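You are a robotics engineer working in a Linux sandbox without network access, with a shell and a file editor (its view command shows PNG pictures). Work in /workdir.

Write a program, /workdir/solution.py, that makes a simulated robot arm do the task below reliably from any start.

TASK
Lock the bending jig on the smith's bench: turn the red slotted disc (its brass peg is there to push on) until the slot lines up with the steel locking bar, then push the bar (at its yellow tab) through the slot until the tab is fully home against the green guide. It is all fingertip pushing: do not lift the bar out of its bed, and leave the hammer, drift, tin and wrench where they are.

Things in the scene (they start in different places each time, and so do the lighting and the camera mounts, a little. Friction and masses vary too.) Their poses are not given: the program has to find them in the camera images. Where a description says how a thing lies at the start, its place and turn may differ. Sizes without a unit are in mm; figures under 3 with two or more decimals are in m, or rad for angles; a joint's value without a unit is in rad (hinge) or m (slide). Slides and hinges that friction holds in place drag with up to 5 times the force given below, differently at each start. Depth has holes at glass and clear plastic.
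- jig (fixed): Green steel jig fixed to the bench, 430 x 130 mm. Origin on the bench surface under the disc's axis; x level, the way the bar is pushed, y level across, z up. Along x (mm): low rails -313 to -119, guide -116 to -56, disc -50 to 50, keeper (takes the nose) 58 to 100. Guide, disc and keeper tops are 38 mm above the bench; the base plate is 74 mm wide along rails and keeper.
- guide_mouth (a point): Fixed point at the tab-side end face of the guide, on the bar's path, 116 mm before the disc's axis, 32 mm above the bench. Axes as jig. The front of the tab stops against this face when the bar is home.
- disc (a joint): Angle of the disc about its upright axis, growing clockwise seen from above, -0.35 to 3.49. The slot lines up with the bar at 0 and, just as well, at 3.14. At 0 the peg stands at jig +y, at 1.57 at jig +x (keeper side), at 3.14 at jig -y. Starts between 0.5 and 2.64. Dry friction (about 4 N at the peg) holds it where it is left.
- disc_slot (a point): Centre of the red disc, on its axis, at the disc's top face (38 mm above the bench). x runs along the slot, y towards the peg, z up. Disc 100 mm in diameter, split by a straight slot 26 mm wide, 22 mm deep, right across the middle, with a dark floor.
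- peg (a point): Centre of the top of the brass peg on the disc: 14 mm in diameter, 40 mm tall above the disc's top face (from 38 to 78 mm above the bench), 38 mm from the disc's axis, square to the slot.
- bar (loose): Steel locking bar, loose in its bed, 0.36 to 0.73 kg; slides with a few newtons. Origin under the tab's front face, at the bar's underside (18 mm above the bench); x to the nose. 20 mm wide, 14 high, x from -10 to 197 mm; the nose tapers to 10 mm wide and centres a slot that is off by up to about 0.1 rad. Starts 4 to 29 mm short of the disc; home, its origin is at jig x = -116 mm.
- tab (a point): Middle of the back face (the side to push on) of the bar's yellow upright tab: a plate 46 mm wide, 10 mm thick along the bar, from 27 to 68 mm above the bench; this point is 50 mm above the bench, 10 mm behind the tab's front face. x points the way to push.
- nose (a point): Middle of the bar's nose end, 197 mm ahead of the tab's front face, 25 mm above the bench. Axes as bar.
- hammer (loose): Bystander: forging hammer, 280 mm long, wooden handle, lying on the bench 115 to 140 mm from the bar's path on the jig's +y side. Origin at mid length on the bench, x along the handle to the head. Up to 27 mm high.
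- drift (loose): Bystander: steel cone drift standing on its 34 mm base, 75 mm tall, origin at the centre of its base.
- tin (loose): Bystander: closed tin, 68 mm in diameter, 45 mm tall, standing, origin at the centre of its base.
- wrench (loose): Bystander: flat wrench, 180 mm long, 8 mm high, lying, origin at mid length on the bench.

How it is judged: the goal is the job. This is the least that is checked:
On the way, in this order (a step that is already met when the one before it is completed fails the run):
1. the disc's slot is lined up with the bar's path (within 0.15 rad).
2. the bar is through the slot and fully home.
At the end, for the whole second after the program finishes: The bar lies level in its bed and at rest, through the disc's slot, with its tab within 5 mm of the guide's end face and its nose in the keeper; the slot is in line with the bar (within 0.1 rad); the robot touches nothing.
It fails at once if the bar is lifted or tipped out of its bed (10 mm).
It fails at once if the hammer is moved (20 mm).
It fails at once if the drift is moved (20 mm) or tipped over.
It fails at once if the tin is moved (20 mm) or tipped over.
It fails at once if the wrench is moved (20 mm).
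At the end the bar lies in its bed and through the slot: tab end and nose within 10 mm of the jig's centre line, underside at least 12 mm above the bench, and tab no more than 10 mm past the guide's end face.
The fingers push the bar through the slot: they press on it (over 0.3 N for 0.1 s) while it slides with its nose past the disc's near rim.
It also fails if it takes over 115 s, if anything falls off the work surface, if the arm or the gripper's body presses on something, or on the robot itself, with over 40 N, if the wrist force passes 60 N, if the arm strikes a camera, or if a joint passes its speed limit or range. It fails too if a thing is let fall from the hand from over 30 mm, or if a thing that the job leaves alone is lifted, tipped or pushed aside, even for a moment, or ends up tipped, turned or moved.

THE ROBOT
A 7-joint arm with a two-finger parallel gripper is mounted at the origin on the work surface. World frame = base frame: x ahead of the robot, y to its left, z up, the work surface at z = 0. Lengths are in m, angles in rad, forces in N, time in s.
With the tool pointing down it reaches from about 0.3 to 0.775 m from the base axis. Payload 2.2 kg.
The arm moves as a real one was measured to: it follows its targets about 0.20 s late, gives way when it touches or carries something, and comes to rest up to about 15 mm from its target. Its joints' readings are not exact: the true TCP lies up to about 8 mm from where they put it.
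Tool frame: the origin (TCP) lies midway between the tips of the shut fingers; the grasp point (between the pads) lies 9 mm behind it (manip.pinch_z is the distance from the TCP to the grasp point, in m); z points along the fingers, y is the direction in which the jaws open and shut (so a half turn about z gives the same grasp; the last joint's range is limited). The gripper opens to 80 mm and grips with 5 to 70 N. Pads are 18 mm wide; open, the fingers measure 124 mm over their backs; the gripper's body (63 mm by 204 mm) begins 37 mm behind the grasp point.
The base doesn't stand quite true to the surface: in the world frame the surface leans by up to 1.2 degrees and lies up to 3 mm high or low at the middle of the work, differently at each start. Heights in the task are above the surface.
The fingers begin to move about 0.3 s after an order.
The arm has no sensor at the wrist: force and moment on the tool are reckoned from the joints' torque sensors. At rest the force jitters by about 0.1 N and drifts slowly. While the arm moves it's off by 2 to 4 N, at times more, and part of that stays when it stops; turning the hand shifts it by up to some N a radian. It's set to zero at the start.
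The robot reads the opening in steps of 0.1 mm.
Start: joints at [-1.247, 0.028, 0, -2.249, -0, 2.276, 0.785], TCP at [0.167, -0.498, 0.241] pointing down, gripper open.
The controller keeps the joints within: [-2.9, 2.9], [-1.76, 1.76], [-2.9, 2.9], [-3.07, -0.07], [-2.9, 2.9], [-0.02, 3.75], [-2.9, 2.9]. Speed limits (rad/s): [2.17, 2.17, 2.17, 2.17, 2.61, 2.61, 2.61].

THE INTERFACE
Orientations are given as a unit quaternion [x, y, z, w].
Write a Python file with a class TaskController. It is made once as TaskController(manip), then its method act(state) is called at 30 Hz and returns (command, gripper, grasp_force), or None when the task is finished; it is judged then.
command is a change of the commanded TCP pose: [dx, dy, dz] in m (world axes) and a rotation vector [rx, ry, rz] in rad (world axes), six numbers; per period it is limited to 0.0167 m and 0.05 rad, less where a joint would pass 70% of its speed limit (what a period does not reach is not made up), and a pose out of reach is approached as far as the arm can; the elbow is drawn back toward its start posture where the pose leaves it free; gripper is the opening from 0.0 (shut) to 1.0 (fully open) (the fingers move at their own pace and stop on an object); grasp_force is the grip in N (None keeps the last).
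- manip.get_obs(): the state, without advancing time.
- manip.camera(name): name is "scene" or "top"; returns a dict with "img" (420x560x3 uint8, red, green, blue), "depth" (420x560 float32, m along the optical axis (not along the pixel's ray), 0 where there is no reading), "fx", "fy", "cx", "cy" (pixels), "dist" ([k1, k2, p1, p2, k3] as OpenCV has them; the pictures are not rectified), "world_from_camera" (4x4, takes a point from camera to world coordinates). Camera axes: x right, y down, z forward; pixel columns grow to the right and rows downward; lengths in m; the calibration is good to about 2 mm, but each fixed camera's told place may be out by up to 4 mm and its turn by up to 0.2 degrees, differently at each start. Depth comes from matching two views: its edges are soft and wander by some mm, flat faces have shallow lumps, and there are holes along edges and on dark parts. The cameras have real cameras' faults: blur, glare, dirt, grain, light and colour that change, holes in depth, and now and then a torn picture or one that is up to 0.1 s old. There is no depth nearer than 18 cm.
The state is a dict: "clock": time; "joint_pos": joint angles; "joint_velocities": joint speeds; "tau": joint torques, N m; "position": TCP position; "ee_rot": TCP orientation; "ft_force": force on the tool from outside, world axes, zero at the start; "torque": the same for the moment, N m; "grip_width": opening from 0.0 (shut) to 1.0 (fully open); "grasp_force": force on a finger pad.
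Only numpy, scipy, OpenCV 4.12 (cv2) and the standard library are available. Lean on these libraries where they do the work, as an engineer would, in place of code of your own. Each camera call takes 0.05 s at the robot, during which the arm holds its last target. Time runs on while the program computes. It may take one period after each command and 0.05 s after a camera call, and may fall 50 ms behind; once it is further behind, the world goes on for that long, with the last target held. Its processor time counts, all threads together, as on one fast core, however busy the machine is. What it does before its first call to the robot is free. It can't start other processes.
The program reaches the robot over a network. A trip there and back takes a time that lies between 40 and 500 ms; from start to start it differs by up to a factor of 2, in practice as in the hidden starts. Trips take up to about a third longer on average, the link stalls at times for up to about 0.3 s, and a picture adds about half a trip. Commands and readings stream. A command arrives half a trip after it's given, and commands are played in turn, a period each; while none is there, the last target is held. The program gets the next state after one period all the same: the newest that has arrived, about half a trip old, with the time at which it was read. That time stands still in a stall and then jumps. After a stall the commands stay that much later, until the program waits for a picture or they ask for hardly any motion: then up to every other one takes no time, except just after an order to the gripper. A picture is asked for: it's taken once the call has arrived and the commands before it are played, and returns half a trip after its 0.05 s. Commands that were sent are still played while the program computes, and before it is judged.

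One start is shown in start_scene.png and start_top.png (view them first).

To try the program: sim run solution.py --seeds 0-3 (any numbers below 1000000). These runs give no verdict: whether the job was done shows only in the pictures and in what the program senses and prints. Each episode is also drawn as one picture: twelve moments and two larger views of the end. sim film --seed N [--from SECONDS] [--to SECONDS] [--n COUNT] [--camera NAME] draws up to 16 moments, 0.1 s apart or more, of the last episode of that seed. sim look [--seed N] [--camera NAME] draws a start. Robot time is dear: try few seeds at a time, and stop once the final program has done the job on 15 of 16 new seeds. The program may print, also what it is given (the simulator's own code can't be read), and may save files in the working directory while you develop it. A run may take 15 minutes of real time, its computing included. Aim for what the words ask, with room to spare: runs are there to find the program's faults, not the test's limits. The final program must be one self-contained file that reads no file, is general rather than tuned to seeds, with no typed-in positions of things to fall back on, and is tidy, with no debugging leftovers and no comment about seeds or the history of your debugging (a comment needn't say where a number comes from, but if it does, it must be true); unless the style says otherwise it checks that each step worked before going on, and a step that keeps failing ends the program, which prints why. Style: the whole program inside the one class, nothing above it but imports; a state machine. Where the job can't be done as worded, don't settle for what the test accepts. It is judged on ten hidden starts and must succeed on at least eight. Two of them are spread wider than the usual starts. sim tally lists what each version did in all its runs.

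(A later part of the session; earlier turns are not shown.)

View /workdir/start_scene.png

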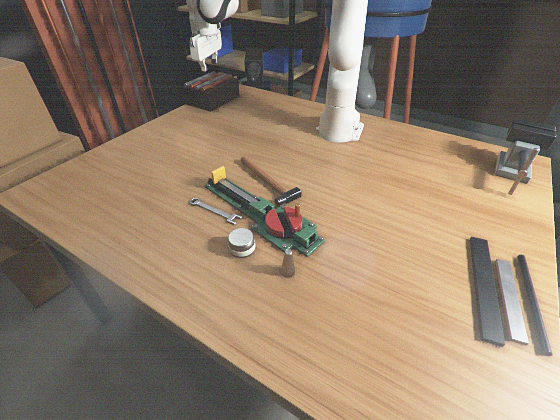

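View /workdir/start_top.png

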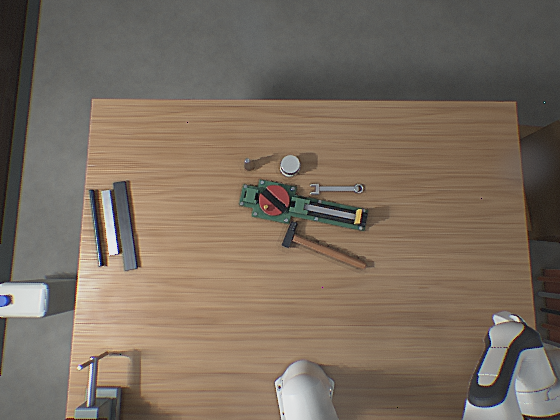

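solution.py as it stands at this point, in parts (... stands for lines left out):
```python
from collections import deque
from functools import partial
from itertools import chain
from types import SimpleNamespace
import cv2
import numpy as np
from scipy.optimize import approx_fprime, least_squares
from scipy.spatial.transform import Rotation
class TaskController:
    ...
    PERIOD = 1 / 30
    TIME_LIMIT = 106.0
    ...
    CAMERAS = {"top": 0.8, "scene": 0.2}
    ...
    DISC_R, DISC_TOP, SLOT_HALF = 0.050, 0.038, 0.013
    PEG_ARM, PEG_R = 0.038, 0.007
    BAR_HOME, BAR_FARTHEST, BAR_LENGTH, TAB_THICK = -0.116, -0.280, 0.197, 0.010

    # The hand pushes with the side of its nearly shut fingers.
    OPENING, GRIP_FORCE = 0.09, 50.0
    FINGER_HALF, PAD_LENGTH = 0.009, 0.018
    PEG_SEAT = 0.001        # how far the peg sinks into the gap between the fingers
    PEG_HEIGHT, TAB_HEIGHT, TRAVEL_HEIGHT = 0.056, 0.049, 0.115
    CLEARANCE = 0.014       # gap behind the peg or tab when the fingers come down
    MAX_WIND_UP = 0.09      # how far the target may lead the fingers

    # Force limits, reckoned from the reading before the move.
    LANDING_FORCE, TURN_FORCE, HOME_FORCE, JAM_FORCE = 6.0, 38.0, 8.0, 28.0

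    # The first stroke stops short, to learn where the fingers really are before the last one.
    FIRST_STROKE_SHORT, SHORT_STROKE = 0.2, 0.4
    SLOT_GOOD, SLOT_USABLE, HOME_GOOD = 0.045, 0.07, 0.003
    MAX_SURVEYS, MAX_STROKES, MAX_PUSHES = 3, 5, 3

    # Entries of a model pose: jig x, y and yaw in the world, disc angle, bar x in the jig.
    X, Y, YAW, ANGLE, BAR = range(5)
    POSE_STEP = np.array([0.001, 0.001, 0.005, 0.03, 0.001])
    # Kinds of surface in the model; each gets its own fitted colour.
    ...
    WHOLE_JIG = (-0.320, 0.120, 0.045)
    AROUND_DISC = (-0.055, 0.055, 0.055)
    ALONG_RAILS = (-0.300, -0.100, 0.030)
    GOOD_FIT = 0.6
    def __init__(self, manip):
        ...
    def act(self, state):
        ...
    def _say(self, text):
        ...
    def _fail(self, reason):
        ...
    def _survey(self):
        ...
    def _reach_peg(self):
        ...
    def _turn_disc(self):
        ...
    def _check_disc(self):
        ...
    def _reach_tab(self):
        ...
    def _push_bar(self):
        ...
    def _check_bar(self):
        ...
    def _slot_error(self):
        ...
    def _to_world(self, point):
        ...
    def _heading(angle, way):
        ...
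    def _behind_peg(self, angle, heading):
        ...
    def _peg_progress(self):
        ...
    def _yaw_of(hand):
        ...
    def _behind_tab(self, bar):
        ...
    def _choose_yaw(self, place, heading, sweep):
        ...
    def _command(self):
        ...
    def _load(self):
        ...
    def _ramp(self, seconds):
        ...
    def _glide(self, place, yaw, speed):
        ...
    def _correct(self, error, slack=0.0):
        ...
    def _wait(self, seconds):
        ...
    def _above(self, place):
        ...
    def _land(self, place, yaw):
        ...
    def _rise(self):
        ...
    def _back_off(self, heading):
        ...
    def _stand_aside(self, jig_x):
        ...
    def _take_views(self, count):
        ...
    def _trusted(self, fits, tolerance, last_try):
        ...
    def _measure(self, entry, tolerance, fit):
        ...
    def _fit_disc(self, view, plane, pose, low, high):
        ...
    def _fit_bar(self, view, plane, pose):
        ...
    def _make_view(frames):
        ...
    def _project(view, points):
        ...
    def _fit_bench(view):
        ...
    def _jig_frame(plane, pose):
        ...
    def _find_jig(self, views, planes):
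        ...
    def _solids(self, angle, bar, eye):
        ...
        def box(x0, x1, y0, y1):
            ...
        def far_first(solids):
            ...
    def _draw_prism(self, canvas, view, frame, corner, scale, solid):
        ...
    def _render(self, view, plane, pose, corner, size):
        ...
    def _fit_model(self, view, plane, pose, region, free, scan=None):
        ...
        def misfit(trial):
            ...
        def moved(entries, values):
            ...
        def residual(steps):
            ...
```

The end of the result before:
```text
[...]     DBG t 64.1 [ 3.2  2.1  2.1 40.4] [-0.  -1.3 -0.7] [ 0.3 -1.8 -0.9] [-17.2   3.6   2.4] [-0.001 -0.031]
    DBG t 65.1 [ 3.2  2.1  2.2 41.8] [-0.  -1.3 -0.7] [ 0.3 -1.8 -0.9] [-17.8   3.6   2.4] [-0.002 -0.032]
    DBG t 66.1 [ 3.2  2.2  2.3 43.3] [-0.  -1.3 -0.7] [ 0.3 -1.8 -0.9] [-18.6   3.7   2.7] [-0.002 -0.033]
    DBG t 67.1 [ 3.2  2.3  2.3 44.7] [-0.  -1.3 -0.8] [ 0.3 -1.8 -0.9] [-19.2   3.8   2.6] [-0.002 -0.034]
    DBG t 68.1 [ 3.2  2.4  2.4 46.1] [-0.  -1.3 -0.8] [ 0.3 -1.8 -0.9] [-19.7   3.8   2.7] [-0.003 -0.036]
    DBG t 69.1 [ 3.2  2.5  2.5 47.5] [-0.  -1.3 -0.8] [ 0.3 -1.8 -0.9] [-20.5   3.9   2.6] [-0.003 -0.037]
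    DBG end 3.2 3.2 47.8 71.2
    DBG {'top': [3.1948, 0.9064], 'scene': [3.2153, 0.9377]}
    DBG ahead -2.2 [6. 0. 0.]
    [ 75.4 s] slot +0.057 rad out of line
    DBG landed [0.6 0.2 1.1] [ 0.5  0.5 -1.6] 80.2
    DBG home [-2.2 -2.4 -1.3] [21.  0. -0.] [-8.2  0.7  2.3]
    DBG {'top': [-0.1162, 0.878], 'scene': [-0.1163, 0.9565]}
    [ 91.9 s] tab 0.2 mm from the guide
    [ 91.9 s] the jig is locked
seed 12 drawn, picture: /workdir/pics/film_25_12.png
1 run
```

```bash
cd /workdir; sed -i '/DBG/d; s/TRAVEL_HEIGHT = 0.056,/TRAVEL_HEIGHT = 0.058,/; s/= 0.045, 0.07, 0.003/= 0.045, 0.085, 0.003/' solution.py; sed -n 1,400p solution.py; awk 'length>110' solution.py
```

```text
from collections import deque
from functools import partial
from itertools import chain
from types import SimpleNamespace

import cv2
import numpy as np
from scipy.optimize import approx_fprime, least_squares
from scipy.spatial.transform import Rotation


class TaskController:
    """Lock the bending jig by fingertip pushing.

    survey -> reach_peg -> turn_disc -> check_disc -> reach_tab -> push_bar -> check_bar -> done

    A check that is not met leads back to its reach state; a step that keeps failing leads to
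    "failed". Each state is a generator that yields one command per period and returns the name
    of the next state. The jig is measured by fitting a drawn model of it to both cameras.
    Lengths are in m, angles in rad, forces in N.
    """

    PERIOD = 1 / 30
    TIME_LIMIT = 106.0
    # Each camera's weight in a check; the scene camera sees the slot foreshortened.
    CAMERAS = {"top": 0.8, "scene": 0.2}

    # The jig, in its own frame.
    DISC_R, DISC_TOP, SLOT_HALF = 0.050, 0.038, 0.013
    PEG_ARM, PEG_R = 0.038, 0.007
    BAR_HOME, BAR_FARTHEST, BAR_LENGTH, TAB_THICK = -0.116, -0.280, 0.197, 0.010

    # The hand pushes with the side of its nearly shut fingers.
    OPENING, GRIP_FORCE = 0.09, 50.0
    FINGER_HALF, PAD_LENGTH = 0.009, 0.018
    PEG_SEAT = 0.001        # how far the peg sinks into the gap between the fingers
    PEG_HEIGHT, TAB_HEIGHT, TRAVEL_HEIGHT = 0.058, 0.049, 0.115
    CLEARANCE = 0.014       # gap behind the peg or tab when the fingers come down
    MAX_WIND_UP = 0.09      # how far the target may lead the fingers

    # Force limits, reckoned from the reading before the move.
    LANDING_FORCE, TURN_FORCE, HOME_FORCE, JAM_FORCE = 6.0, 38.0, 8.0, 28.0

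    # The first stroke stops short, to learn where the fingers really are before the last one.
    FIRST_STROKE_SHORT, SHORT_STROKE = 0.2, 0.4
    SLOT_GOOD, SLOT_USABLE, HOME_GOOD = 0.045, 0.085, 0.003
    MAX_SURVEYS, MAX_STROKES, MAX_PUSHES = 3, 5, 3

    # Entries of a model pose: jig x, y and yaw in the world, disc angle, bar x in the jig.
    X, Y, YAW, ANGLE, BAR = range(5)
    POSE_STEP = np.array([0.001, 0.001, 0.005, 0.03, 0.001])
    # Kinds of surface in the model; each gets its own fitted colour.
    (BENCH, PLATE, GREEN_TOP, GREEN_SIDE, RAIL, FLOOR, STEEL,
     RED_TOP, RED_SIDE, BRASS, TAB_TOP, TAB_SIDE) = range(12)
    # Regions of the jig to fit on: x from, x to, half width.
    WHOLE_JIG = (-0.320, 0.120, 0.045)
    AROUND_DISC = (-0.055, 0.055, 0.055)
    ALONG_RAILS = (-0.300, -0.100, 0.030)
    GOOD_FIT = 0.6

    def __init__(self, manip):
        self.manip = manip
        self.states = {
            "survey": self._survey, "reach_peg": self._reach_peg, "turn_disc": self._turn_disc,
            "check_disc": self._check_disc, "reach_tab": self._reach_tab,
            "push_bar": self._push_bar, "check_bar": self._check_bar}
        self.state = "survey"
        self.running = self._survey()
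        self.obs = None
        self.surveys = self.strokes = self.pushes = 0

        self.planes, self.poses = {}, {}    # bench and model pose as each camera sees them
        self.axes = self.origin = None      # the jig's frame in the world
        self.angle = self.bar = None        # disc angle and bar x as last measured
        self.stroke = None
        self.wind_up = 0.0                  # how far the target had to lead to turn the disc
        self.hand_error = np.zeros(3)       # true minus reported fingertip place, jig axes

        self.target = self.target_rot = None    # pose commanded so far
        self.place = self.yaw = None            # pose wanted
        self.trim = np.zeros(3)                 # added to the wanted place to make up for sag
        self.lag = 1.0                          # from a command until its effect is read
        self.rest_force = np.zeros(3)

    def act(self, state):
        self.obs = state
        if self.target is None:
            self.target = np.array(state["position"], float)
            self.target_rot = Rotation.from_quat(state["ee_rot"])
            self.place = self.target.copy()
            self.yaw = self._yaw_of(self.target_rot)
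        if self.state in self.states and state["clock"] > self.TIME_LIMIT:
            self.state = self._fail(f"out of time in {self.state}")
        while self.state in self.states:
            try:
                return next(self.running), self.OPENING, self.GRIP_FORCE
            except StopIteration as end:
                self.state = end.value
                if self.state in self.states:
                    self.running = self.states[self.state]()
        return None

    def _say(self, text):
        print(f"[{self.obs['clock']:5.1f} s] {text}")

    def _fail(self, reason):
        self._say(f"giving up: {reason}")
        return "failed"

    # ------------------------------------------------------------------ states

    def _survey(self):
        """Find the bench, the jig, the disc's angle and the bar while the arm is out of view."""
        self.surveys += 1
        views = self._take_views(3)
        yield self._command()
        self.planes = {name: self._fit_bench(view) for name, view in views.items()}
        views = {name: view for name, view in views.items() if self.planes[name] is not None}
        rough = self._find_jig(views, self.planes)
        fits = {}
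        if rough is not None:
            for name, view in views.items():
                pose = np.r_[rough, np.pi / 2, self.BAR_FARTHEST + 0.016]
                pose, _ = self._fit_disc(view, self.planes[name], pose, 0.3, np.pi - 0.3)
                fits[name] = self._fit_model(view, self.planes[name], pose, self.WHOLE_JIG, list(range(5)))
        last_try = self.surveys >= self.MAX_SURVEYS
        self.poses = self._trusted(fits, [0.02, 0.02, 0.03, 0.08, 0.01], last_try)
        if not self.poses:
            return self._fail("the jig was not found in the pictures") if last_try else "survey"
        pose = np.mean(list(self.poses.values()), axis=0)
        plane = np.mean([self.planes[name] for name in self.poses], axis=0)
        self.axes, self.origin = self._jig_frame(plane, pose)
        self.angle, self.bar = pose[self.ANGLE], pose[self.BAR]
        self._say(f"jig at ({pose[0]:.3f}, {pose[1]:.3f}), yaw {pose[2]:.2f}; disc at {self.angle:.2f}")
        return "reach_peg"

    def _reach_peg(self):
        """Plan a stroke towards the nearer lined-up angle and set the fingers down behind the peg.

        Every stroke ends with the hand square to the bar's path, and a short one holds it so
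        throughout. What one stroke shows about the fingers' true place then holds for the next.
        """
        error = self._slot_error()
        if self.strokes >= self.MAX_STROKES:
            return self._fail(f"the slot is still {error:+.2f} rad out of line")
        self.strokes += 1
        way, goal = -np.sign(error), self.angle - error
        end = goal - way * self.FIRST_STROKE_SHORT if self.strokes == 1 else goal
        face = self.angle if abs(error) > self.SHORT_STROKE else goal
        heading = self._heading(face, way)
        start = self._behind_peg(self.angle, heading) - self.CLEARANCE * self.axes @ heading
        yaw = self._choose_yaw(start, heading, face - goal)
        self.stroke = SimpleNamespace(way=way, goal=goal, end=end, face=face, yaw=yaw, reached=None)
        if (yield from self._land(start, yaw)):
            return "turn_disc"
        self._say("touched something on the way down to the peg")
        self.hand_error += 0.006 * heading
        yield from self._rise()
        return "check_disc"

    def _turn_disc(self):
        """Push the peg round its circle.

        The arm is a soft spring, so its target runs ahead of the peg along the tangent by whatever
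        wind-up the friction asks for. The target is fed on more slowly as the way left shrinks,
        so that the commands still in flight can't carry the disc too far.
        """
        stroke = self.stroke
        length = abs(stroke.end - self.angle) * self.PEG_ARM
        slowest, tolerance = (0.005, 0.003) if self.strokes == 1 else (0.0015, 0.0007)
        # Lengths along the peg's path: fed to the target, and where the peg will be by then.
        fed, soon = -self.CLEARANCE, 0.0
        tangent = self._heading(self.angle, stroke.way)
        trail = deque(maxlen=12)
        deadline = self.obs["clock"] + 25.0
        while True:
            done, off_path = self._peg_progress()
            trail.append(done)
            wind_up = fed - soon
            if length - done < tolerance:
                self.wind_up = wind_up
                break
            if (np.linalg.norm(self._load()) > self.TURN_FORCE or wind_up > self.MAX_WIND_UP
                    or self.obs["clock"] > deadline):
                self._say("the peg resists too much")
                break
            safe = length - done + max(0.8 * self.wind_up - wind_up, 0.0)
            fed += np.clip(0.42 * safe / self.lag, slowest, 0.017) * self.PERIOD
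            speed = (done - trail[0]) / (len(trail) * self.PERIOD) if trail[0] > 0 else 0.0
            soon += 0.12 * (np.clip(done + speed * self.lag, 0.0, length) - soon)
            angle = self.angle + stroke.way * soon / self.PEG_ARM
            face = stroke.face + (stroke.goal - stroke.face) * min(1.1 * soon / length, 1.0)
            tangent = self._heading(angle, stroke.way)
            touch = self._behind_peg(angle, self._heading(face, stroke.way))
            self.place = touch + (fed - soon) * self.axes @ tangent
            self.yaw = stroke.yaw + stroke.face - face
            self._correct(off_path, slack=0.004 if done > -0.004 else 0.0)
            yield self._command()
        for command in self._back_off(tangent):
            done = max(done, self._peg_progress()[0])
            yield command
        stroke.reached = self.angle + stroke.way * done / self.PEG_ARM
        yield from self._rise()
        return "check_disc"

    def _check_disc(self):
        """Measure the slot, and learn from it how far the fingers were from their reported place."""
        yield from self._stand_aside(0.0)
        stroke = self.stroke
        low, high = sorted([self.angle, stroke.goal])
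        angle = self._measure(self.ANGLE, 0.08, partial(self._fit_disc, low=low - 0.4, high=high + 0.5))
        if angle is None:
            return self._fail("the disc can't be made out")
        if stroke.reached is not None:
            ahead = (angle - stroke.reached) * stroke.way * self.PEG_ARM
            if ahead < -self.CLEARANCE:
                self._say("the fingers slipped off the peg")
                outward = np.array([np.sin(angle), np.cos(angle), 0.0])
                self.hand_error += 0.006 * self.strokes * (-1) ** self.strokes * outward
            else:
                if abs(angle - self.angle) < 0.01:      # never reached the peg: go further still
                    ahead = min(ahead, 0.0) - 0.001
                self.hand_error += ahead * self._heading(stroke.goal, stroke.way)
            stroke.reached = None
        self.angle = angle
        self._say(f"slot {self._slot_error():+.3f} rad out of line")
        allowed = self.SLOT_GOOD if self.strokes < 3 else self.SLOT_USABLE
        return "reach_tab" if abs(self._slot_error()) < allowed else "reach_peg"

    def _reach_tab(self):
        """Set the fingers down behind the tab."""
        if self.pushes >= self.MAX_PUSHES:
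            return self._fail(f"the bar is still {1000 * (self.BAR_HOME - self.bar):.0f} mm short of home")
        self.pushes += 1
        forward = np.array([1.0, 0.0, 0.0])
        start = self._behind_tab(self.bar - self.CLEARANCE)
        if (yield from self._land(start, self._choose_yaw(start, forward, 0.0))):
            return "push_bar"
        self._say("touched something on the way down to the tab")
        self.hand_error += [0.004, 0.0, -0.004]
        yield from self._rise()
        return "reach_tab"

    def _push_bar(self):
        """Slide the bar on until it stands still under load at the guide."""
        forward = self.axes[:, 0]
        home = self._behind_tab(self.BAR_HOME)
        trail = deque(maxlen=12)
        while (self.place - home) @ forward < self.MAX_WIND_UP:
            to_home = home - self.obs["position"]
            left, force = to_home @ forward, -self._load() @ forward
            trail.append(left)
            stopped = left < 0.015 and trail[0] - left < 0.001
            if force > self.JAM_FORCE or (stopped and force > self.HOME_FORCE * self.pushes):
                break
            self.place = self.place + forward * np.clip(0.6 * left, 0.012, 0.04) * self.PERIOD
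            self._correct(to_home - left * forward, slack=0.002)
            yield self._command()
        yield from self._back_off(np.array([1.0, 0.0, 0.0]))
        yield from self._rise()
        return "check_bar"

    def _check_bar(self):
        """Confirm in the pictures that the tab is home."""
        yield from self._stand_aside(self.BAR_HOME)
        bar = self._measure(self.BAR, 0.005, self._fit_bar)
        if bar is None:
            return self._fail("the tab can't be made out")
        self.bar = bar
        self._say(f"tab {1000 * (self.BAR_HOME - bar):.1f} mm from the guide")
        if bar + self.BAR_LENGTH < 0.01 - self.DISC_R:      # the nose has not entered the slot
            return "check_disc"
        if self.BAR_HOME - bar > self.HOME_GOOD:
            return "reach_tab"
        self._say("the jig is locked")
        return "done"

    # ---------------------------------------------------------------- geometry

    def _slot_error(self):
        return (self.angle + np.pi / 2) % np.pi - np.pi / 2

    def _to_world(self, point):
        """The TCP reading at which the fingertips truly are at this point of the jig."""
        return self.origin + self.axes @ (point - self.hand_error)

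    @staticmethod
    def _heading(angle, way):
        """The direction, in jig axes, in which the peg moves at this disc angle."""
        return way * np.array([np.cos(angle), -np.sin(angle), 0.0])

    def _behind_peg(self, angle, heading):
        """TCP place at which fingers facing this way just touch the peg at this disc angle."""
        peg = np.array([self.PEG_ARM * np.sin(angle), self.PEG_ARM * np.cos(angle), self.PEG_HEIGHT])
        return self._to_world(peg - (self.PEG_R + self.FINGER_HALF - self.PEG_SEAT) * heading)

    def _peg_progress(self):
        """How far the fingers have carried the peg in this stroke, and their way back to its path."""
        stroke = self.stroke
        hand = Rotation.from_quat(self.obs["ee_rot"])
        position = self.obs["position"] + hand.apply([0.0, 0.0, -self.PAD_LENGTH]) * [1, 1, 0]
        face = stroke.face + (stroke.yaw - self._yaw_of(hand) + np.pi) % (2 * np.pi) - np.pi
        heading = self._heading(face, stroke.way)
        ahead = (position - self._behind_peg(face, heading)) @ self.axes @ heading
        angle = face + stroke.way * np.arcsin(np.clip(ahead / self.PEG_ARM, -0.95, 0.95))
        done = stroke.way * (angle - self.angle) * self.PEG_ARM
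        error = self._behind_peg(angle if done > 0 else self.angle, heading) - position
        forward = self.axes @ heading
        return done, error - (error @ forward) * forward

    @staticmethod
    def _yaw_of(hand):
        x, y, _ = hand.apply([1.0, 0.0, 0.0])
        return np.arctan2(y, x)

    def _behind_tab(self, bar):
        """TCP place that just touches the tab when the bar is at this x."""
        return self._to_world(np.array([bar - self.TAB_THICK - self.FINGER_HALF, 0.0, self.TAB_HEIGHT]))

    def _choose_yaw(self, place, heading, sweep):
        """The nearest hand yaw square to a push that leaves the last joint room for the sweep."""
        world = self.axes @ heading
        yaws = np.arctan2(world[1], world[0]) + np.pi * np.arange(-2, 3)
        last_joint = np.pi / 4 + np.arctan2(place[1], place[0]) - np.array([yaws, yaws + sweep])
        excess = np.maximum(abs(last_joint).max(axis=0) - 2.1, 0)
        return yaws[np.argmin(abs(yaws - self.yaw) + 20 * excess)]

    # ------------------------------------------------------------------ motion

    def _command(self):
        """The step from the pose commanded so far towards the wanted one."""
        wanted = Rotation.from_euler("xz", [np.pi, self.yaw])
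        shift = self.place + self.trim - self.target
        turn = (wanted * self.target_rot.inv()).as_rotvec()
        shift *= 0.015 / max(np.linalg.norm(shift), 0.015)
        turn *= 0.045 / max(np.linalg.norm(turn), 0.045)
        self.target = self.target + shift
        self.target_rot = Rotation.from_rotvec(turn) * self.target_rot
        return np.r_[shift, turn]

    def _load(self):
        return self.obs["ft_force"] - self.rest_force

    def _ramp(self, seconds):
        """Fractions from 0 to 1, one per period, starting and ending gently."""
        steps = round(max(seconds, 0.2) / self.PERIOD)
        speed = np.convolve(np.ones(steps), np.ones(min(steps, 12)))
        return np.cumsum(speed) / speed.sum()

    def _glide(self, place, yaw, speed):
        """Move through free space."""
        start, start_yaw = self.place, self.yaw
        for part in self._ramp(max(np.linalg.norm(place - start) / speed, abs(yaw - start_yaw) / 1.1)):
            self.place = start + part * (place - start)
            self.yaw = start_yaw + part * (yaw - start_yaw)
            yield self._command()

    def _correct(self, error, slack=0.0):
        """Slowly trim out as much of a position error as exceeds the slack."""
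        error = self.axes @ (error @ self.axes - np.clip(error @ self.axes, -slack, slack))
        self.trim = np.clip(self.trim + 0.5 * self.PERIOD / self.lag * error, -0.02, 0.02)

    def _wait(self, seconds):
        """Hold for this long by the robot's clock."""
        end = self.obs["clock"] + seconds
        while self.obs["clock"] < end:
            yield self._command()

    def _above(self, place):
        return place + self.axes[:, 2] * (self.TRAVEL_HEIGHT - (place - self.origin) @ self.axes[:, 2])

    def _land(self, place, yaw):
        """Go over a place and down to it. False if the fingers touch something on the way."""
        self.trim = np.zeros(3)
        yield from self._glide(self._above(place), yaw, 0.28)
        yield from self._wait(self.lag + 0.3)
        self.rest_force = np.array(self.obs["ft_force"])
        level = np.array([1.0, 1.0, 0.0])
        self.trim = 0.4 * np.clip(self.place - self.obs["position"], -0.015, 0.015) * level
        for command in chain(self._glide(place, yaw, 0.055), self._wait(self.lag)):
            self._correct((place - self.obs["position"]) * level)
            if self._load()[2] > self.LANDING_FORCE:
                return False
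            yield command
        deadline = self.obs["clock"] + 5.0
        while np.linalg.norm(place - self.obs["position"]) > 0.005:
            self._correct(place - self.obs["position"])
            if self._load()[2] > self.LANDING_FORCE:
                return False
            if self.obs["clock"] > deadline:
                return False
            yield self._command()
        # Most of the trim so far only held the joints' friction, which the push will turn about.
        self.trim *= 0.3
        return True

    def _rise(self):
        yield from self._glide(self._above(self.place), self.yaw, 0.12)

    def _back_off(self, heading):
```

```bash
cd /workdir; sed -i 's/= 6.0, 38.0, 8.0, 28.0/= 8.0, 38.0, 8.0, 20.0/' solution.py; sim run solution.py --seeds 100-107
```

```text
seed 100: ran (68.57 s, 2.52 s of it while the program computed)
  peaks (forces smoothed over 0.04 s; joint_speed as a share of its limit): {'wrist_N': 19.74, 'joint_speed': 0.33}
  printed:
    [  4.1 s] jig at (0.560, 0.111), yaw 1.31; disc at 2.58
    [ 26.4 s] slot -0.071 rad out of line
    [ 49.0 s] slot +0.021 rad out of line
    [ 66.7 s] tab 0.8 mm from the guide
    [ 66.7 s] the jig is locked
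seed 101: ran (60.33 s, 2.9 s of it while the program computed)
  peaks (forces smoothed over 0.04 s; joint_speed as a share of its limit): {'wrist_N': 23.66, 'joint_speed': 0.37}
  printed:
    [  3.0 s] jig at (0.586, 0.229), yaw 1.62; disc at 1.13
    [ 22.6 s] slot +0.244 rad out of line
    [ 42.8 s] slot -0.030 rad out of line
    [ 58.6 s] tab 0.2 mm from the guide
    [ 58.6 s] the jig is locked
seed 102: ran (62.28 s, 2.75 s of it while the program computed)
  peaks (forces smoothed over 0.04 s; joint_speed as a share of its limit): {'wrist_N': 17.83, 'joint_speed': 0.33}
  printed:
    [  3.0 s] jig at (0.542, 0.254), yaw 1.46; disc at 1.96
    [ 23.0 s] slot -0.170 rad out of line
    [ 43.6 s] slot -0.016 rad out of line
    [ 60.5 s] tab -0.1 mm from the guide
    [ 60.5 s] the jig is locked
seed 103: ran (60.81 s, 2.69 s of it while the program computed)
  peaks (forces smoothed over 0.04 s; joint_speed as a share of its limit): {'wrist_N': 21.19, 'joint_speed': 0.35}
  printed:
    [  4.2 s] jig at (0.443, -0.012), yaw 1.77; disc at 2.32
    [ 23.1 s] slot -0.257 rad out of line
    [ 42.2 s] slot +0.007 rad out of line
    [ 58.9 s] tab -0.1 mm from the guide
    [ 58.9 s] the jig is locked
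seed 104: ran (61.69 s, 3.07 s of it while the program computed)
  peaks (forces smoothed over 0.04 s; joint_speed as a share of its limit): {'wrist_N': 11.55, 'joint_speed': 0.45}
  printed:
    [  4.3 s] jig at (0.571, 0.202), yaw 1.36; disc at 1.30
    [ 23.7 s] slot +0.135 rad out of line
    [ 42.1 s] slot -0.008 rad out of line
    [ 59.8 s] tab -0.9 mm from the guide
    [ 59.8 s] the jig is locked
seed 105: ran (57.79 s, 2.5 s of it while the program computed)
  peaks (forces smoothed over 0.04 s; joint_speed as a share of its limit): {'wrist_N': 9.88, 'joint_speed': 0.46}
  printed:
    [  3.8 s] jig at (0.541, 0.152), yaw 1.57; disc at 1.34
    [ 22.2 s] slot +0.156 rad out of line
    [ 39.5 s] slot -0.012 rad out of line
    [ 56.0 s] tab -0.1 mm from the guide
    [ 56.0 s] the jig is locked
seed 106: ran (63.7 s, 2.82 s of it while the program computed)
  peaks (forces smoothed over 0.04 s; joint_speed as a share of its limit): {'wrist_N': 11.52, 'joint_speed': 0.33}
  printed:
    [  4.6 s] jig at (0.576, 0.176), yaw 1.55; disc at 2.56
    [ 24.7 s] slot -0.156 rad out of line
    [ 44.3 s] slot -0.009 rad out of line
    [ 61.9 s] tab 0.7 mm from the guide
    [ 61.9 s] the jig is locked
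seed 107: ran (59.28 s, 3.2 s of it while the program computed)
  peaks (forces smoothed over 0.04 s; joint_speed as a share of its limit): {'wrist_N': 11.46, 'joint_speed': 0.38}
  printed:
    [  3.1 s] jig at (0.625, 0.164), yaw 1.60; disc at 2.61
    [ 22.1 s] slot -0.116 rad out of line
    [ 41.1 s] slot -0.022 rad out of line
    [ 57.5 s] tab 0.2 mm from the guide
    [ 57.5 s] the jig is locked
seed 100 drawn, picture: /workdir/pics/film_33_100.png
seed 101 drawn, picture: /workdir/pics/film_33_101.png
seed 102 drawn, picture: /workdir/pics/film_33_102.png
seed 103 drawn, picture: /workdir/pics/film_33_103.png
seed 104 drawn, picture: /workdir/pics/film_33_104.png
seed 105 drawn, picture: /workdir/pics/film_33_105.png
seed 106 drawn, picture: /workdir/pics/film_33_106.png
seed 107 drawn, picture: /workdir/pics/film_33_107.png
8 run
```

```bash
cd /workdir; cat > mont.py <<'E'
import cv2,glob,sys,numpy as np
T=[]
for s in range(int(sys.argv[1]),int(sys.argv[2])+1):
    im=cv2.imread(sorted(glob.glob(f'pics/film_*_{s}.png'))[-1])
    a=im[:225,:300][65:175,70:220];b=im[450:675,900:][65:175,70:220]
    d=np.clip(cv2.absdiff(a,b).astype(int)*3,0,255).astype(np.uint8)
    top=cv2.resize(im[675:,:600][130:310,190:440],(480,346),interpolation=cv2.INTER_CUBIC)
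    cv2.putText(top,str(s),(5,20),0,.7,(0,255,255),2)
    T.append(np.vstack([top,cv2.resize(d,(480,352))]))
cv2.imwrite('pics/m.png',np.vstack([np.hstack(T[:4]),np.hstack(T[4:])]))
E
python3 mont.py 100 107
```

View /workdir/pics/m.png

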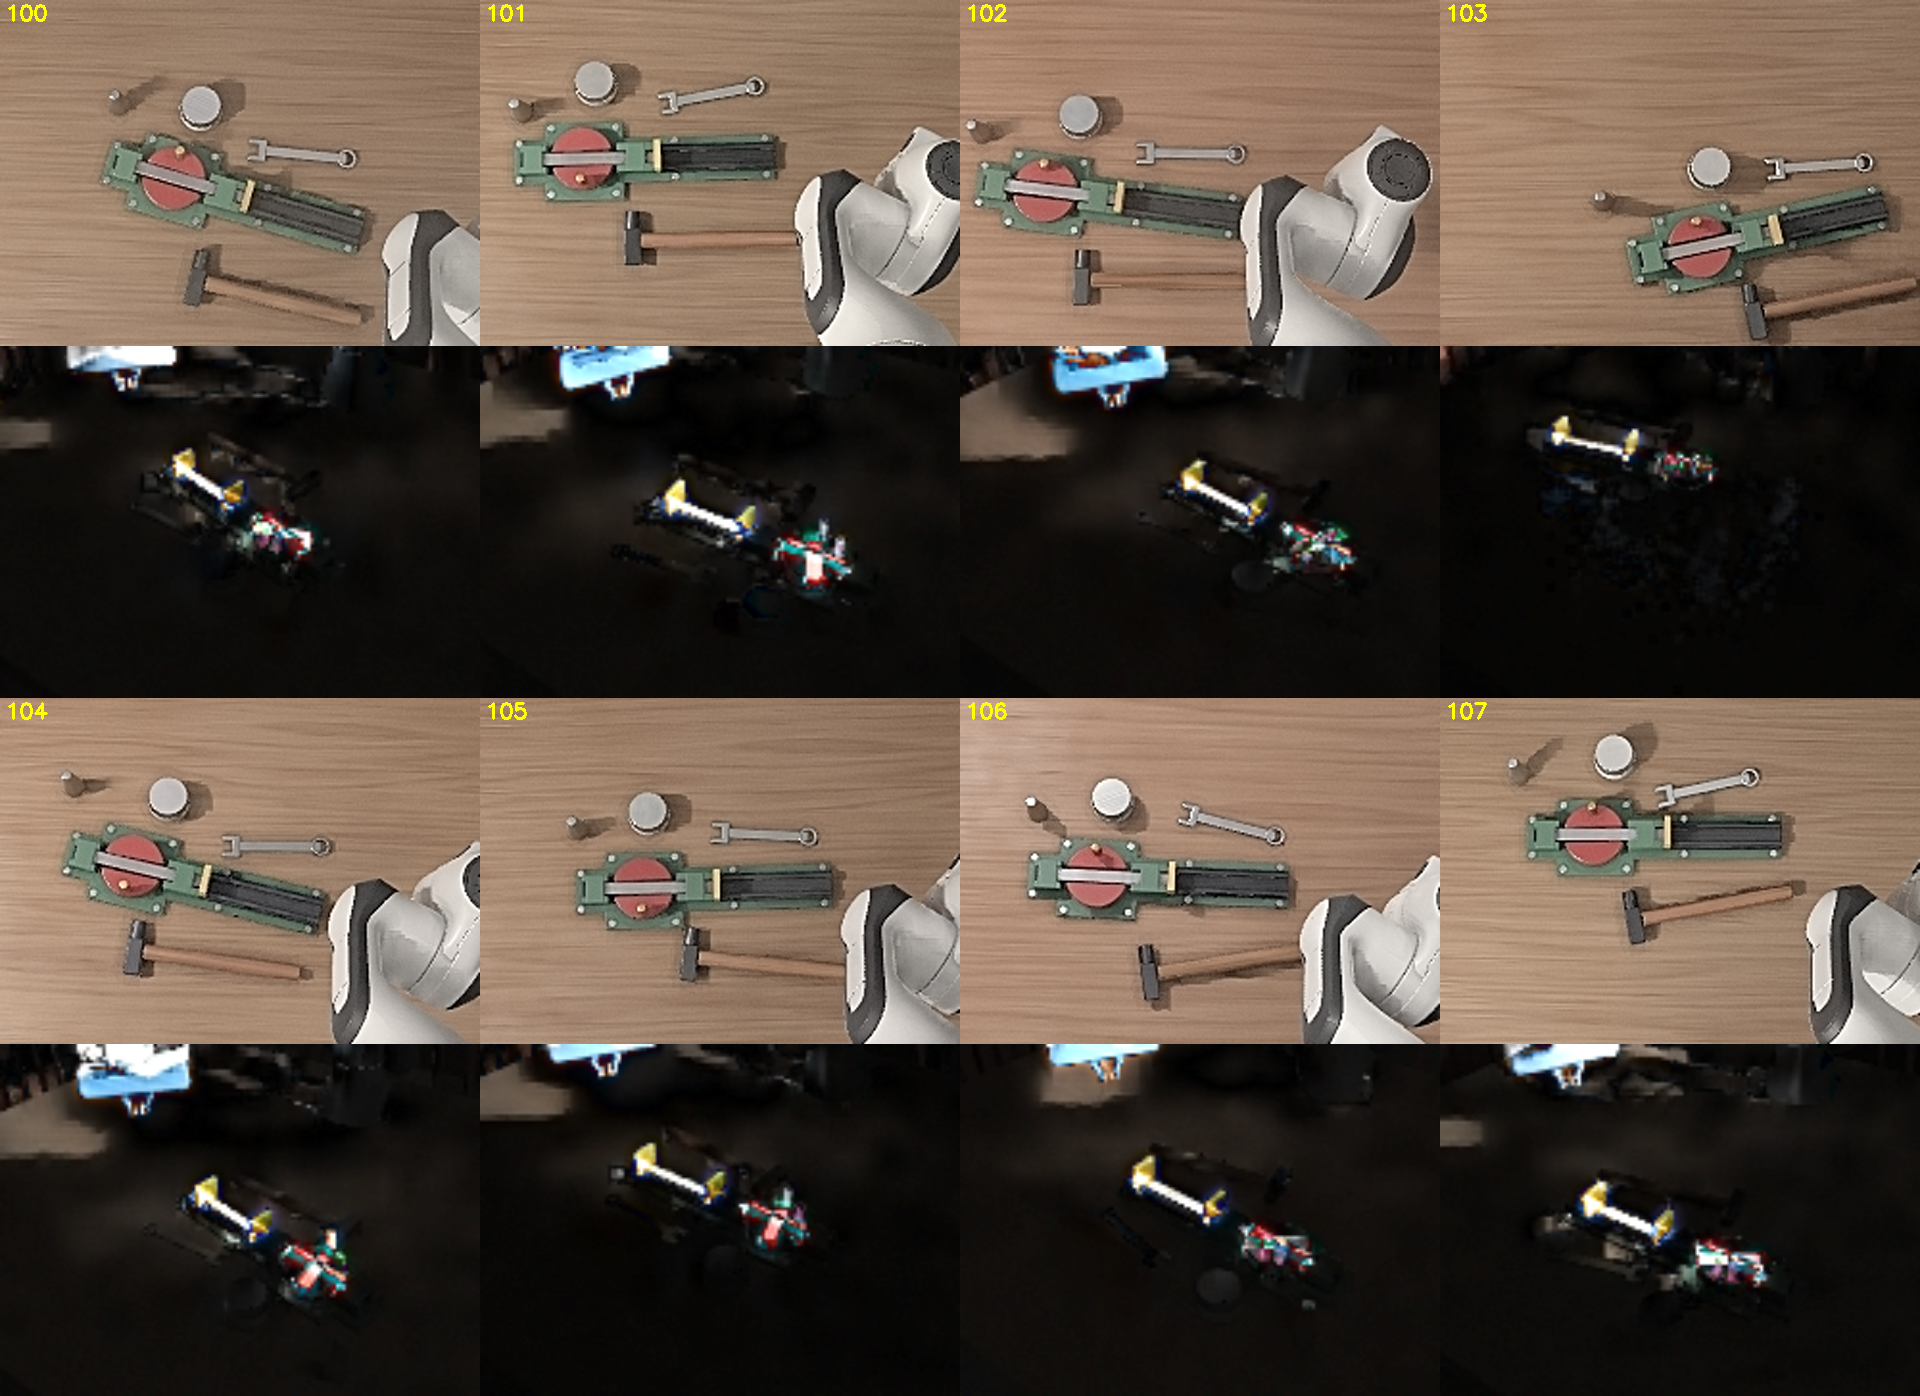

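```bash
cd /workdir; sim run solution.py --seeds 108-115 | grep -v drawn; python3 mont.py 108 115; sim film --seed 110 --from 42 --to 57 --n 12; sim tally
```

View /workdir/pics/m.png

```text
seed 108: ran (69.77 s, 2.99 s of it while the program computed)
  peaks (forces smoothed over 0.04 s; joint_speed as a share of its limit): {'wrist_N': 22.76, 'joint_speed': 0.44}
  printed:
    [  5.1 s] jig at (0.677, 0.150), yaw 1.48; disc at 1.02
    [ 26.4 s] slot +0.207 rad out of line
    [ 50.2 s] slot -0.042 rad out of line
    [ 67.9 s] tab -0.1 mm from the guide
    [ 67.9 s] the jig is locked
seed 109: ran (66.48 s, 2.83 s of it while the program computed)
  peaks (forces smoothed over 0.04 s; joint_speed as a share of its limit): {'wrist_N': 13.23, 'joint_speed': 0.37}
  printed:
    [  4.4 s] jig at (0.656, 0.209), yaw 1.48; disc at 1.78
    [ 27.0 s] slot -0.127 rad out of line
    [ 46.4 s] slot -0.007 rad out of line
    [ 64.6 s] tab -0.2 mm from the guide
    [ 64.6 s] the jig is locked
seed 110: ran (62.79 s, 3.41 s of it while the program computed)
  peaks (forces smoothed over 0.04 s; joint_speed as a share of its limit): {'wrist_N': 19.13, 'joint_speed': 0.44}
  printed:
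    [  3.8 s] jig at (0.683, 0.191), yaw 1.47; disc at 0.97
    [ 24.0 s] slot +0.177 rad out of line
    [ 44.2 s] slot -0.025 rad out of line
    [ 60.9 s] tab -0.2 mm from the guide
    [ 60.9 s] the jig is locked
seed 111: ran (56.58 s, 2.52 s of it while the program computed)
  peaks (forces smoothed over 0.04 s; joint_speed as a share of its limit): {'wrist_N': 11.1, 'joint_speed': 0.39}
  printed:
    [  3.1 s] jig at (0.436, 0.029), yaw 1.66; disc at 2.14
    [ 21.7 s] slot -0.128 rad out of line
    [ 38.6 s] slot +0.002 rad out of line
    [ 54.8 s] tab -0.7 mm from the guide
    [ 54.8 s] the jig is locked
seed 112: ran (62.06 s, 2.5 s of it while the program computed)
  peaks (forces smoothed over 0.04 s; joint_speed as a share of its limit): {'wrist_N': 12.15, 'joint_speed': 0.36}
  printed:
    [  4.6 s] jig at (0.531, 0.162), yaw 1.30; disc at 0.67
    [ 23.7 s] slot +0.208 rad out of line
    [ 42.4 s] slot -0.021 rad out of line
    [ 60.2 s] tab 0.2 mm from the guide
    [ 60.2 s] the jig is locked
seed 113: ran (64.21 s, 3.01 s of it while the program computed)
  peaks (forces smoothed over 0.04 s; joint_speed as a share of its limit): {'wrist_N': 20.07, 'joint_speed': 0.47}
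  printed:
    [  4.6 s] jig at (0.561, 0.097), yaw 1.63; disc at 1.48
    [ 25.6 s] slot +0.261 rad out of line
    [ 45.8 s] slot -0.039 rad out of line
    [ 62.4 s] tab -0.7 mm from the guide
    [ 62.4 s] the jig is locked
seed 114: ran (55.11 s, 2.18 s of it while the program computed)
  peaks (forces smoothed over 0.04 s; joint_speed as a share of its limit): {'wrist_N': 9.61, 'joint_speed': 0.37}
  printed:
    [  3.2 s] jig at (0.455, -0.005), yaw 1.69; disc at 1.79
    [ 20.3 s] slot -0.202 rad out of line
    [ 37.3 s] slot +0.008 rad out of line
    [ 53.3 s] tab -0.5 mm from the guide
    [ 53.3 s] the jig is locked
seed 115: ran (65.62 s, 2.74 s of it while the program computed)
  peaks (forces smoothed over 0.04 s; joint_speed as a share of its limit): {'wrist_N': 18.15, 'joint_speed': 0.44}
  printed:
    [  4.5 s] jig at (0.594, 0.023), yaw 1.75; disc at 0.50
    [ 25.9 s] slot +0.135 rad out of line
    [ 46.0 s] slot -0.006 rad out of line
    [ 63.7 s] tab -0.2 mm from the guide
    [ 63.7 s] the jig is locked
8 run
picture: /workdir/pics/part_0_110.png
version 1, grab.py: 8 runs, on seeds 0-7; peak wrist force 0 N, highest fall 0 mm, largest shift of a thing to be left alone 0 mm
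version 2, arm.py: 2 runs, on seeds 0-1; peak wrist force 0 N, highest fall 0 mm, largest shift of a thing to be left alone 0 mm
version 3, solution.py: 2 runs, on seeds 0-1; peak wrist force 25 N, highest fall 0 mm, largest shift of a thing to be left alone 0 mm
version 4, solution.py: 2 runs, on seeds 0-1; peak wrist force 27 N, highest fall 0 mm, largest shift of a thing to be left alone 0 mm
version 5, solution.py: 4 runs, on seeds 2-5; peak wrist force 22 N, highest fall 0 mm, largest shift of a thing to be left alone 0 mm
version 6, solution.py: 4 runs, on seeds 6-9; peak wrist force 19 N, highest fall 0 mm, largest shift of a thing to be left alone 0 mm
version 7, inj.py: 1 runs, on seeds 10; peak wrist force 14 N, highest fall 0 mm, largest shift of a thing to be left alone 0 mm
version 8, inj.py: 1 runs, on seeds 11; peak wrist force 14 N, highest fall 0 mm, largest shift of a thing to be left alone 0 mm
version 9, inj.py: 1 runs, on seeds 12; peak wrist force 22 N, highest fall 0 mm, largest shift of a thing to be left alone 0 mm
version 10, solution.py as it stands: 16 runs, on seeds 100-115; peak wrist force 24 N, highest fall 0 mm, largest shift of a thing to be left alone 0 mm
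```

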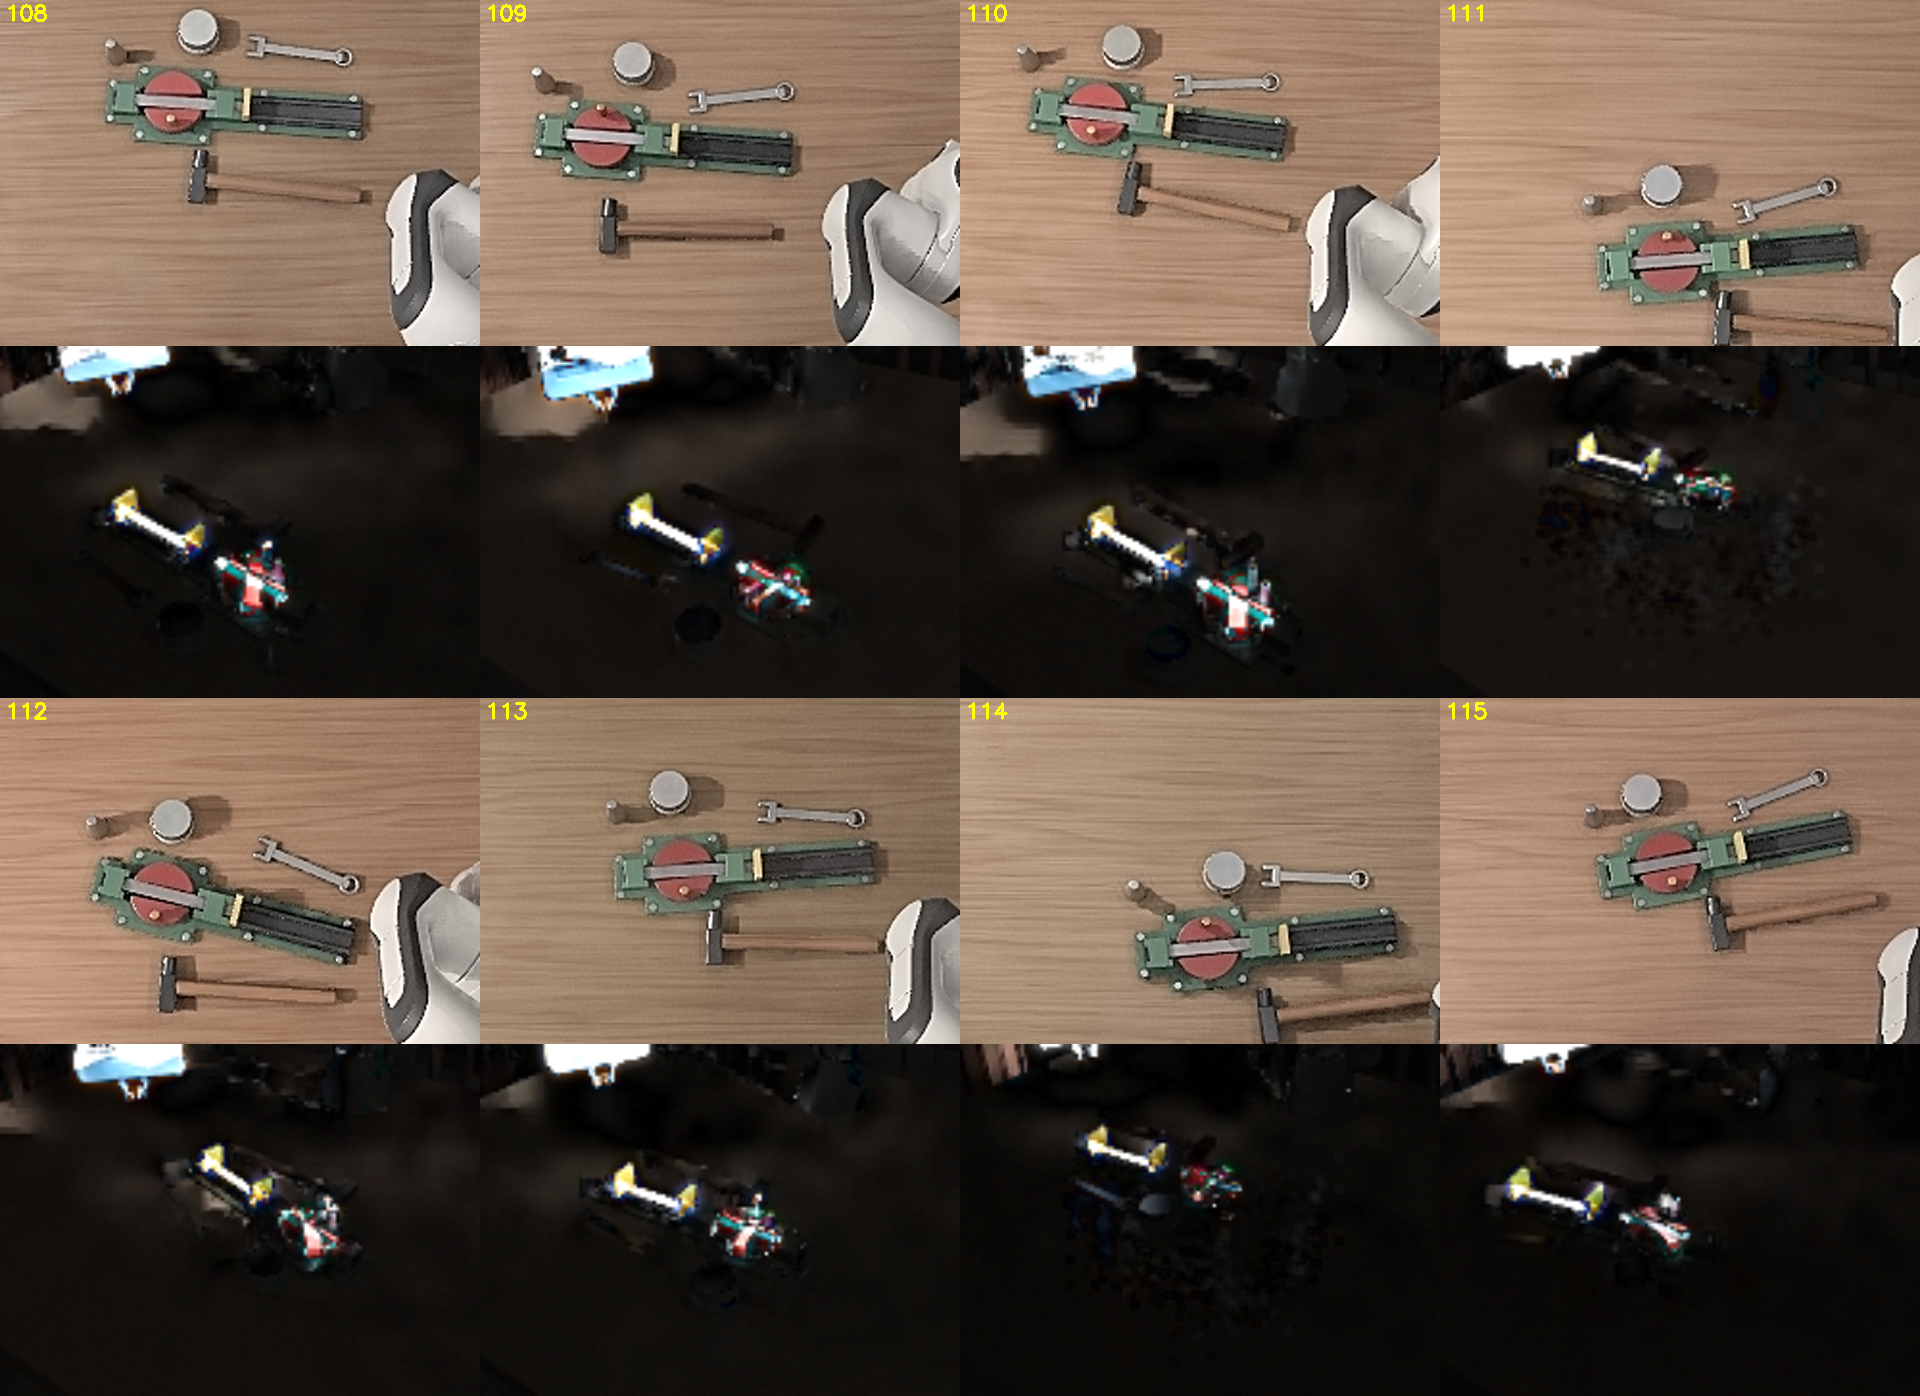

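View /workdir/pics/part_0_110.png

```bash
cd /workdir; grep -niE "dbg|seed|open\(|pickle" solution.py; grep -nE "^[^ ]" solution.py; rm -rf ed*.py inj.py vis.py v*.py t[cvs].py arm.py grab.py mont.py data arm chk __pycache__; ls
```

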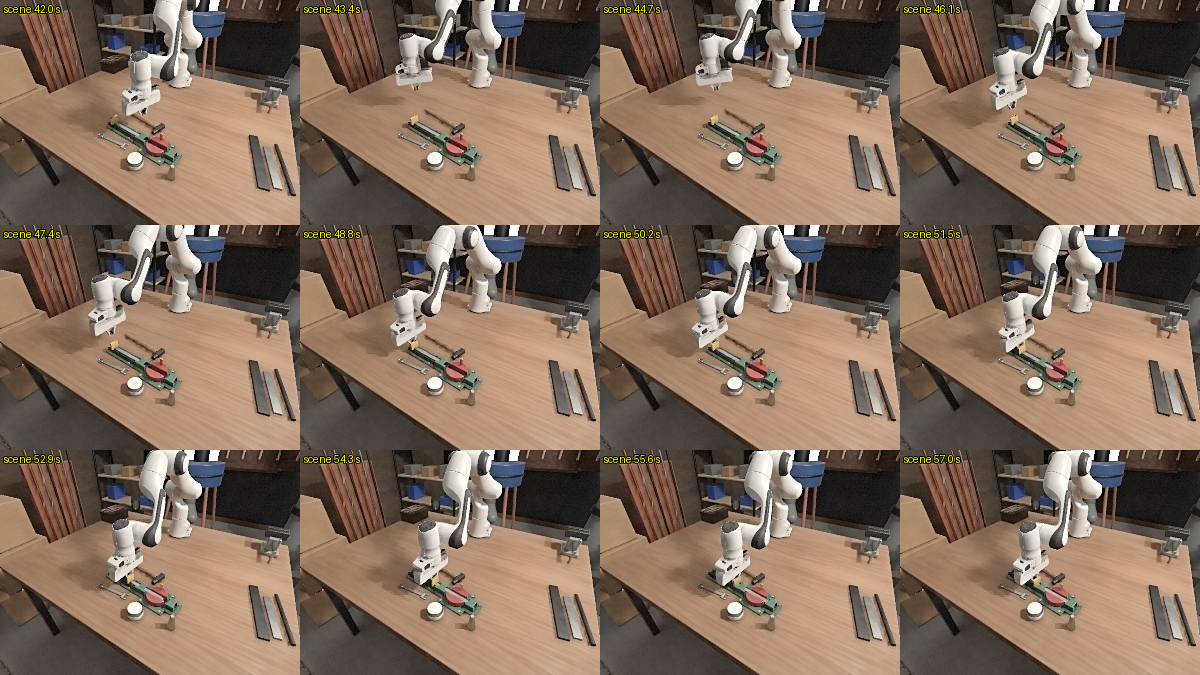

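```text
1:from collections import deque
2:from functools import partial
3:from itertools import chain
4:from types import SimpleNamespace
6:import cv2
7:import numpy as np
8:from scipy.optimize import approx_fprime, least_squares
9:from scipy.spatial.transform import Rotation
12:class TaskController:
pics
solution.py
start_scene.png
start_top.png
```

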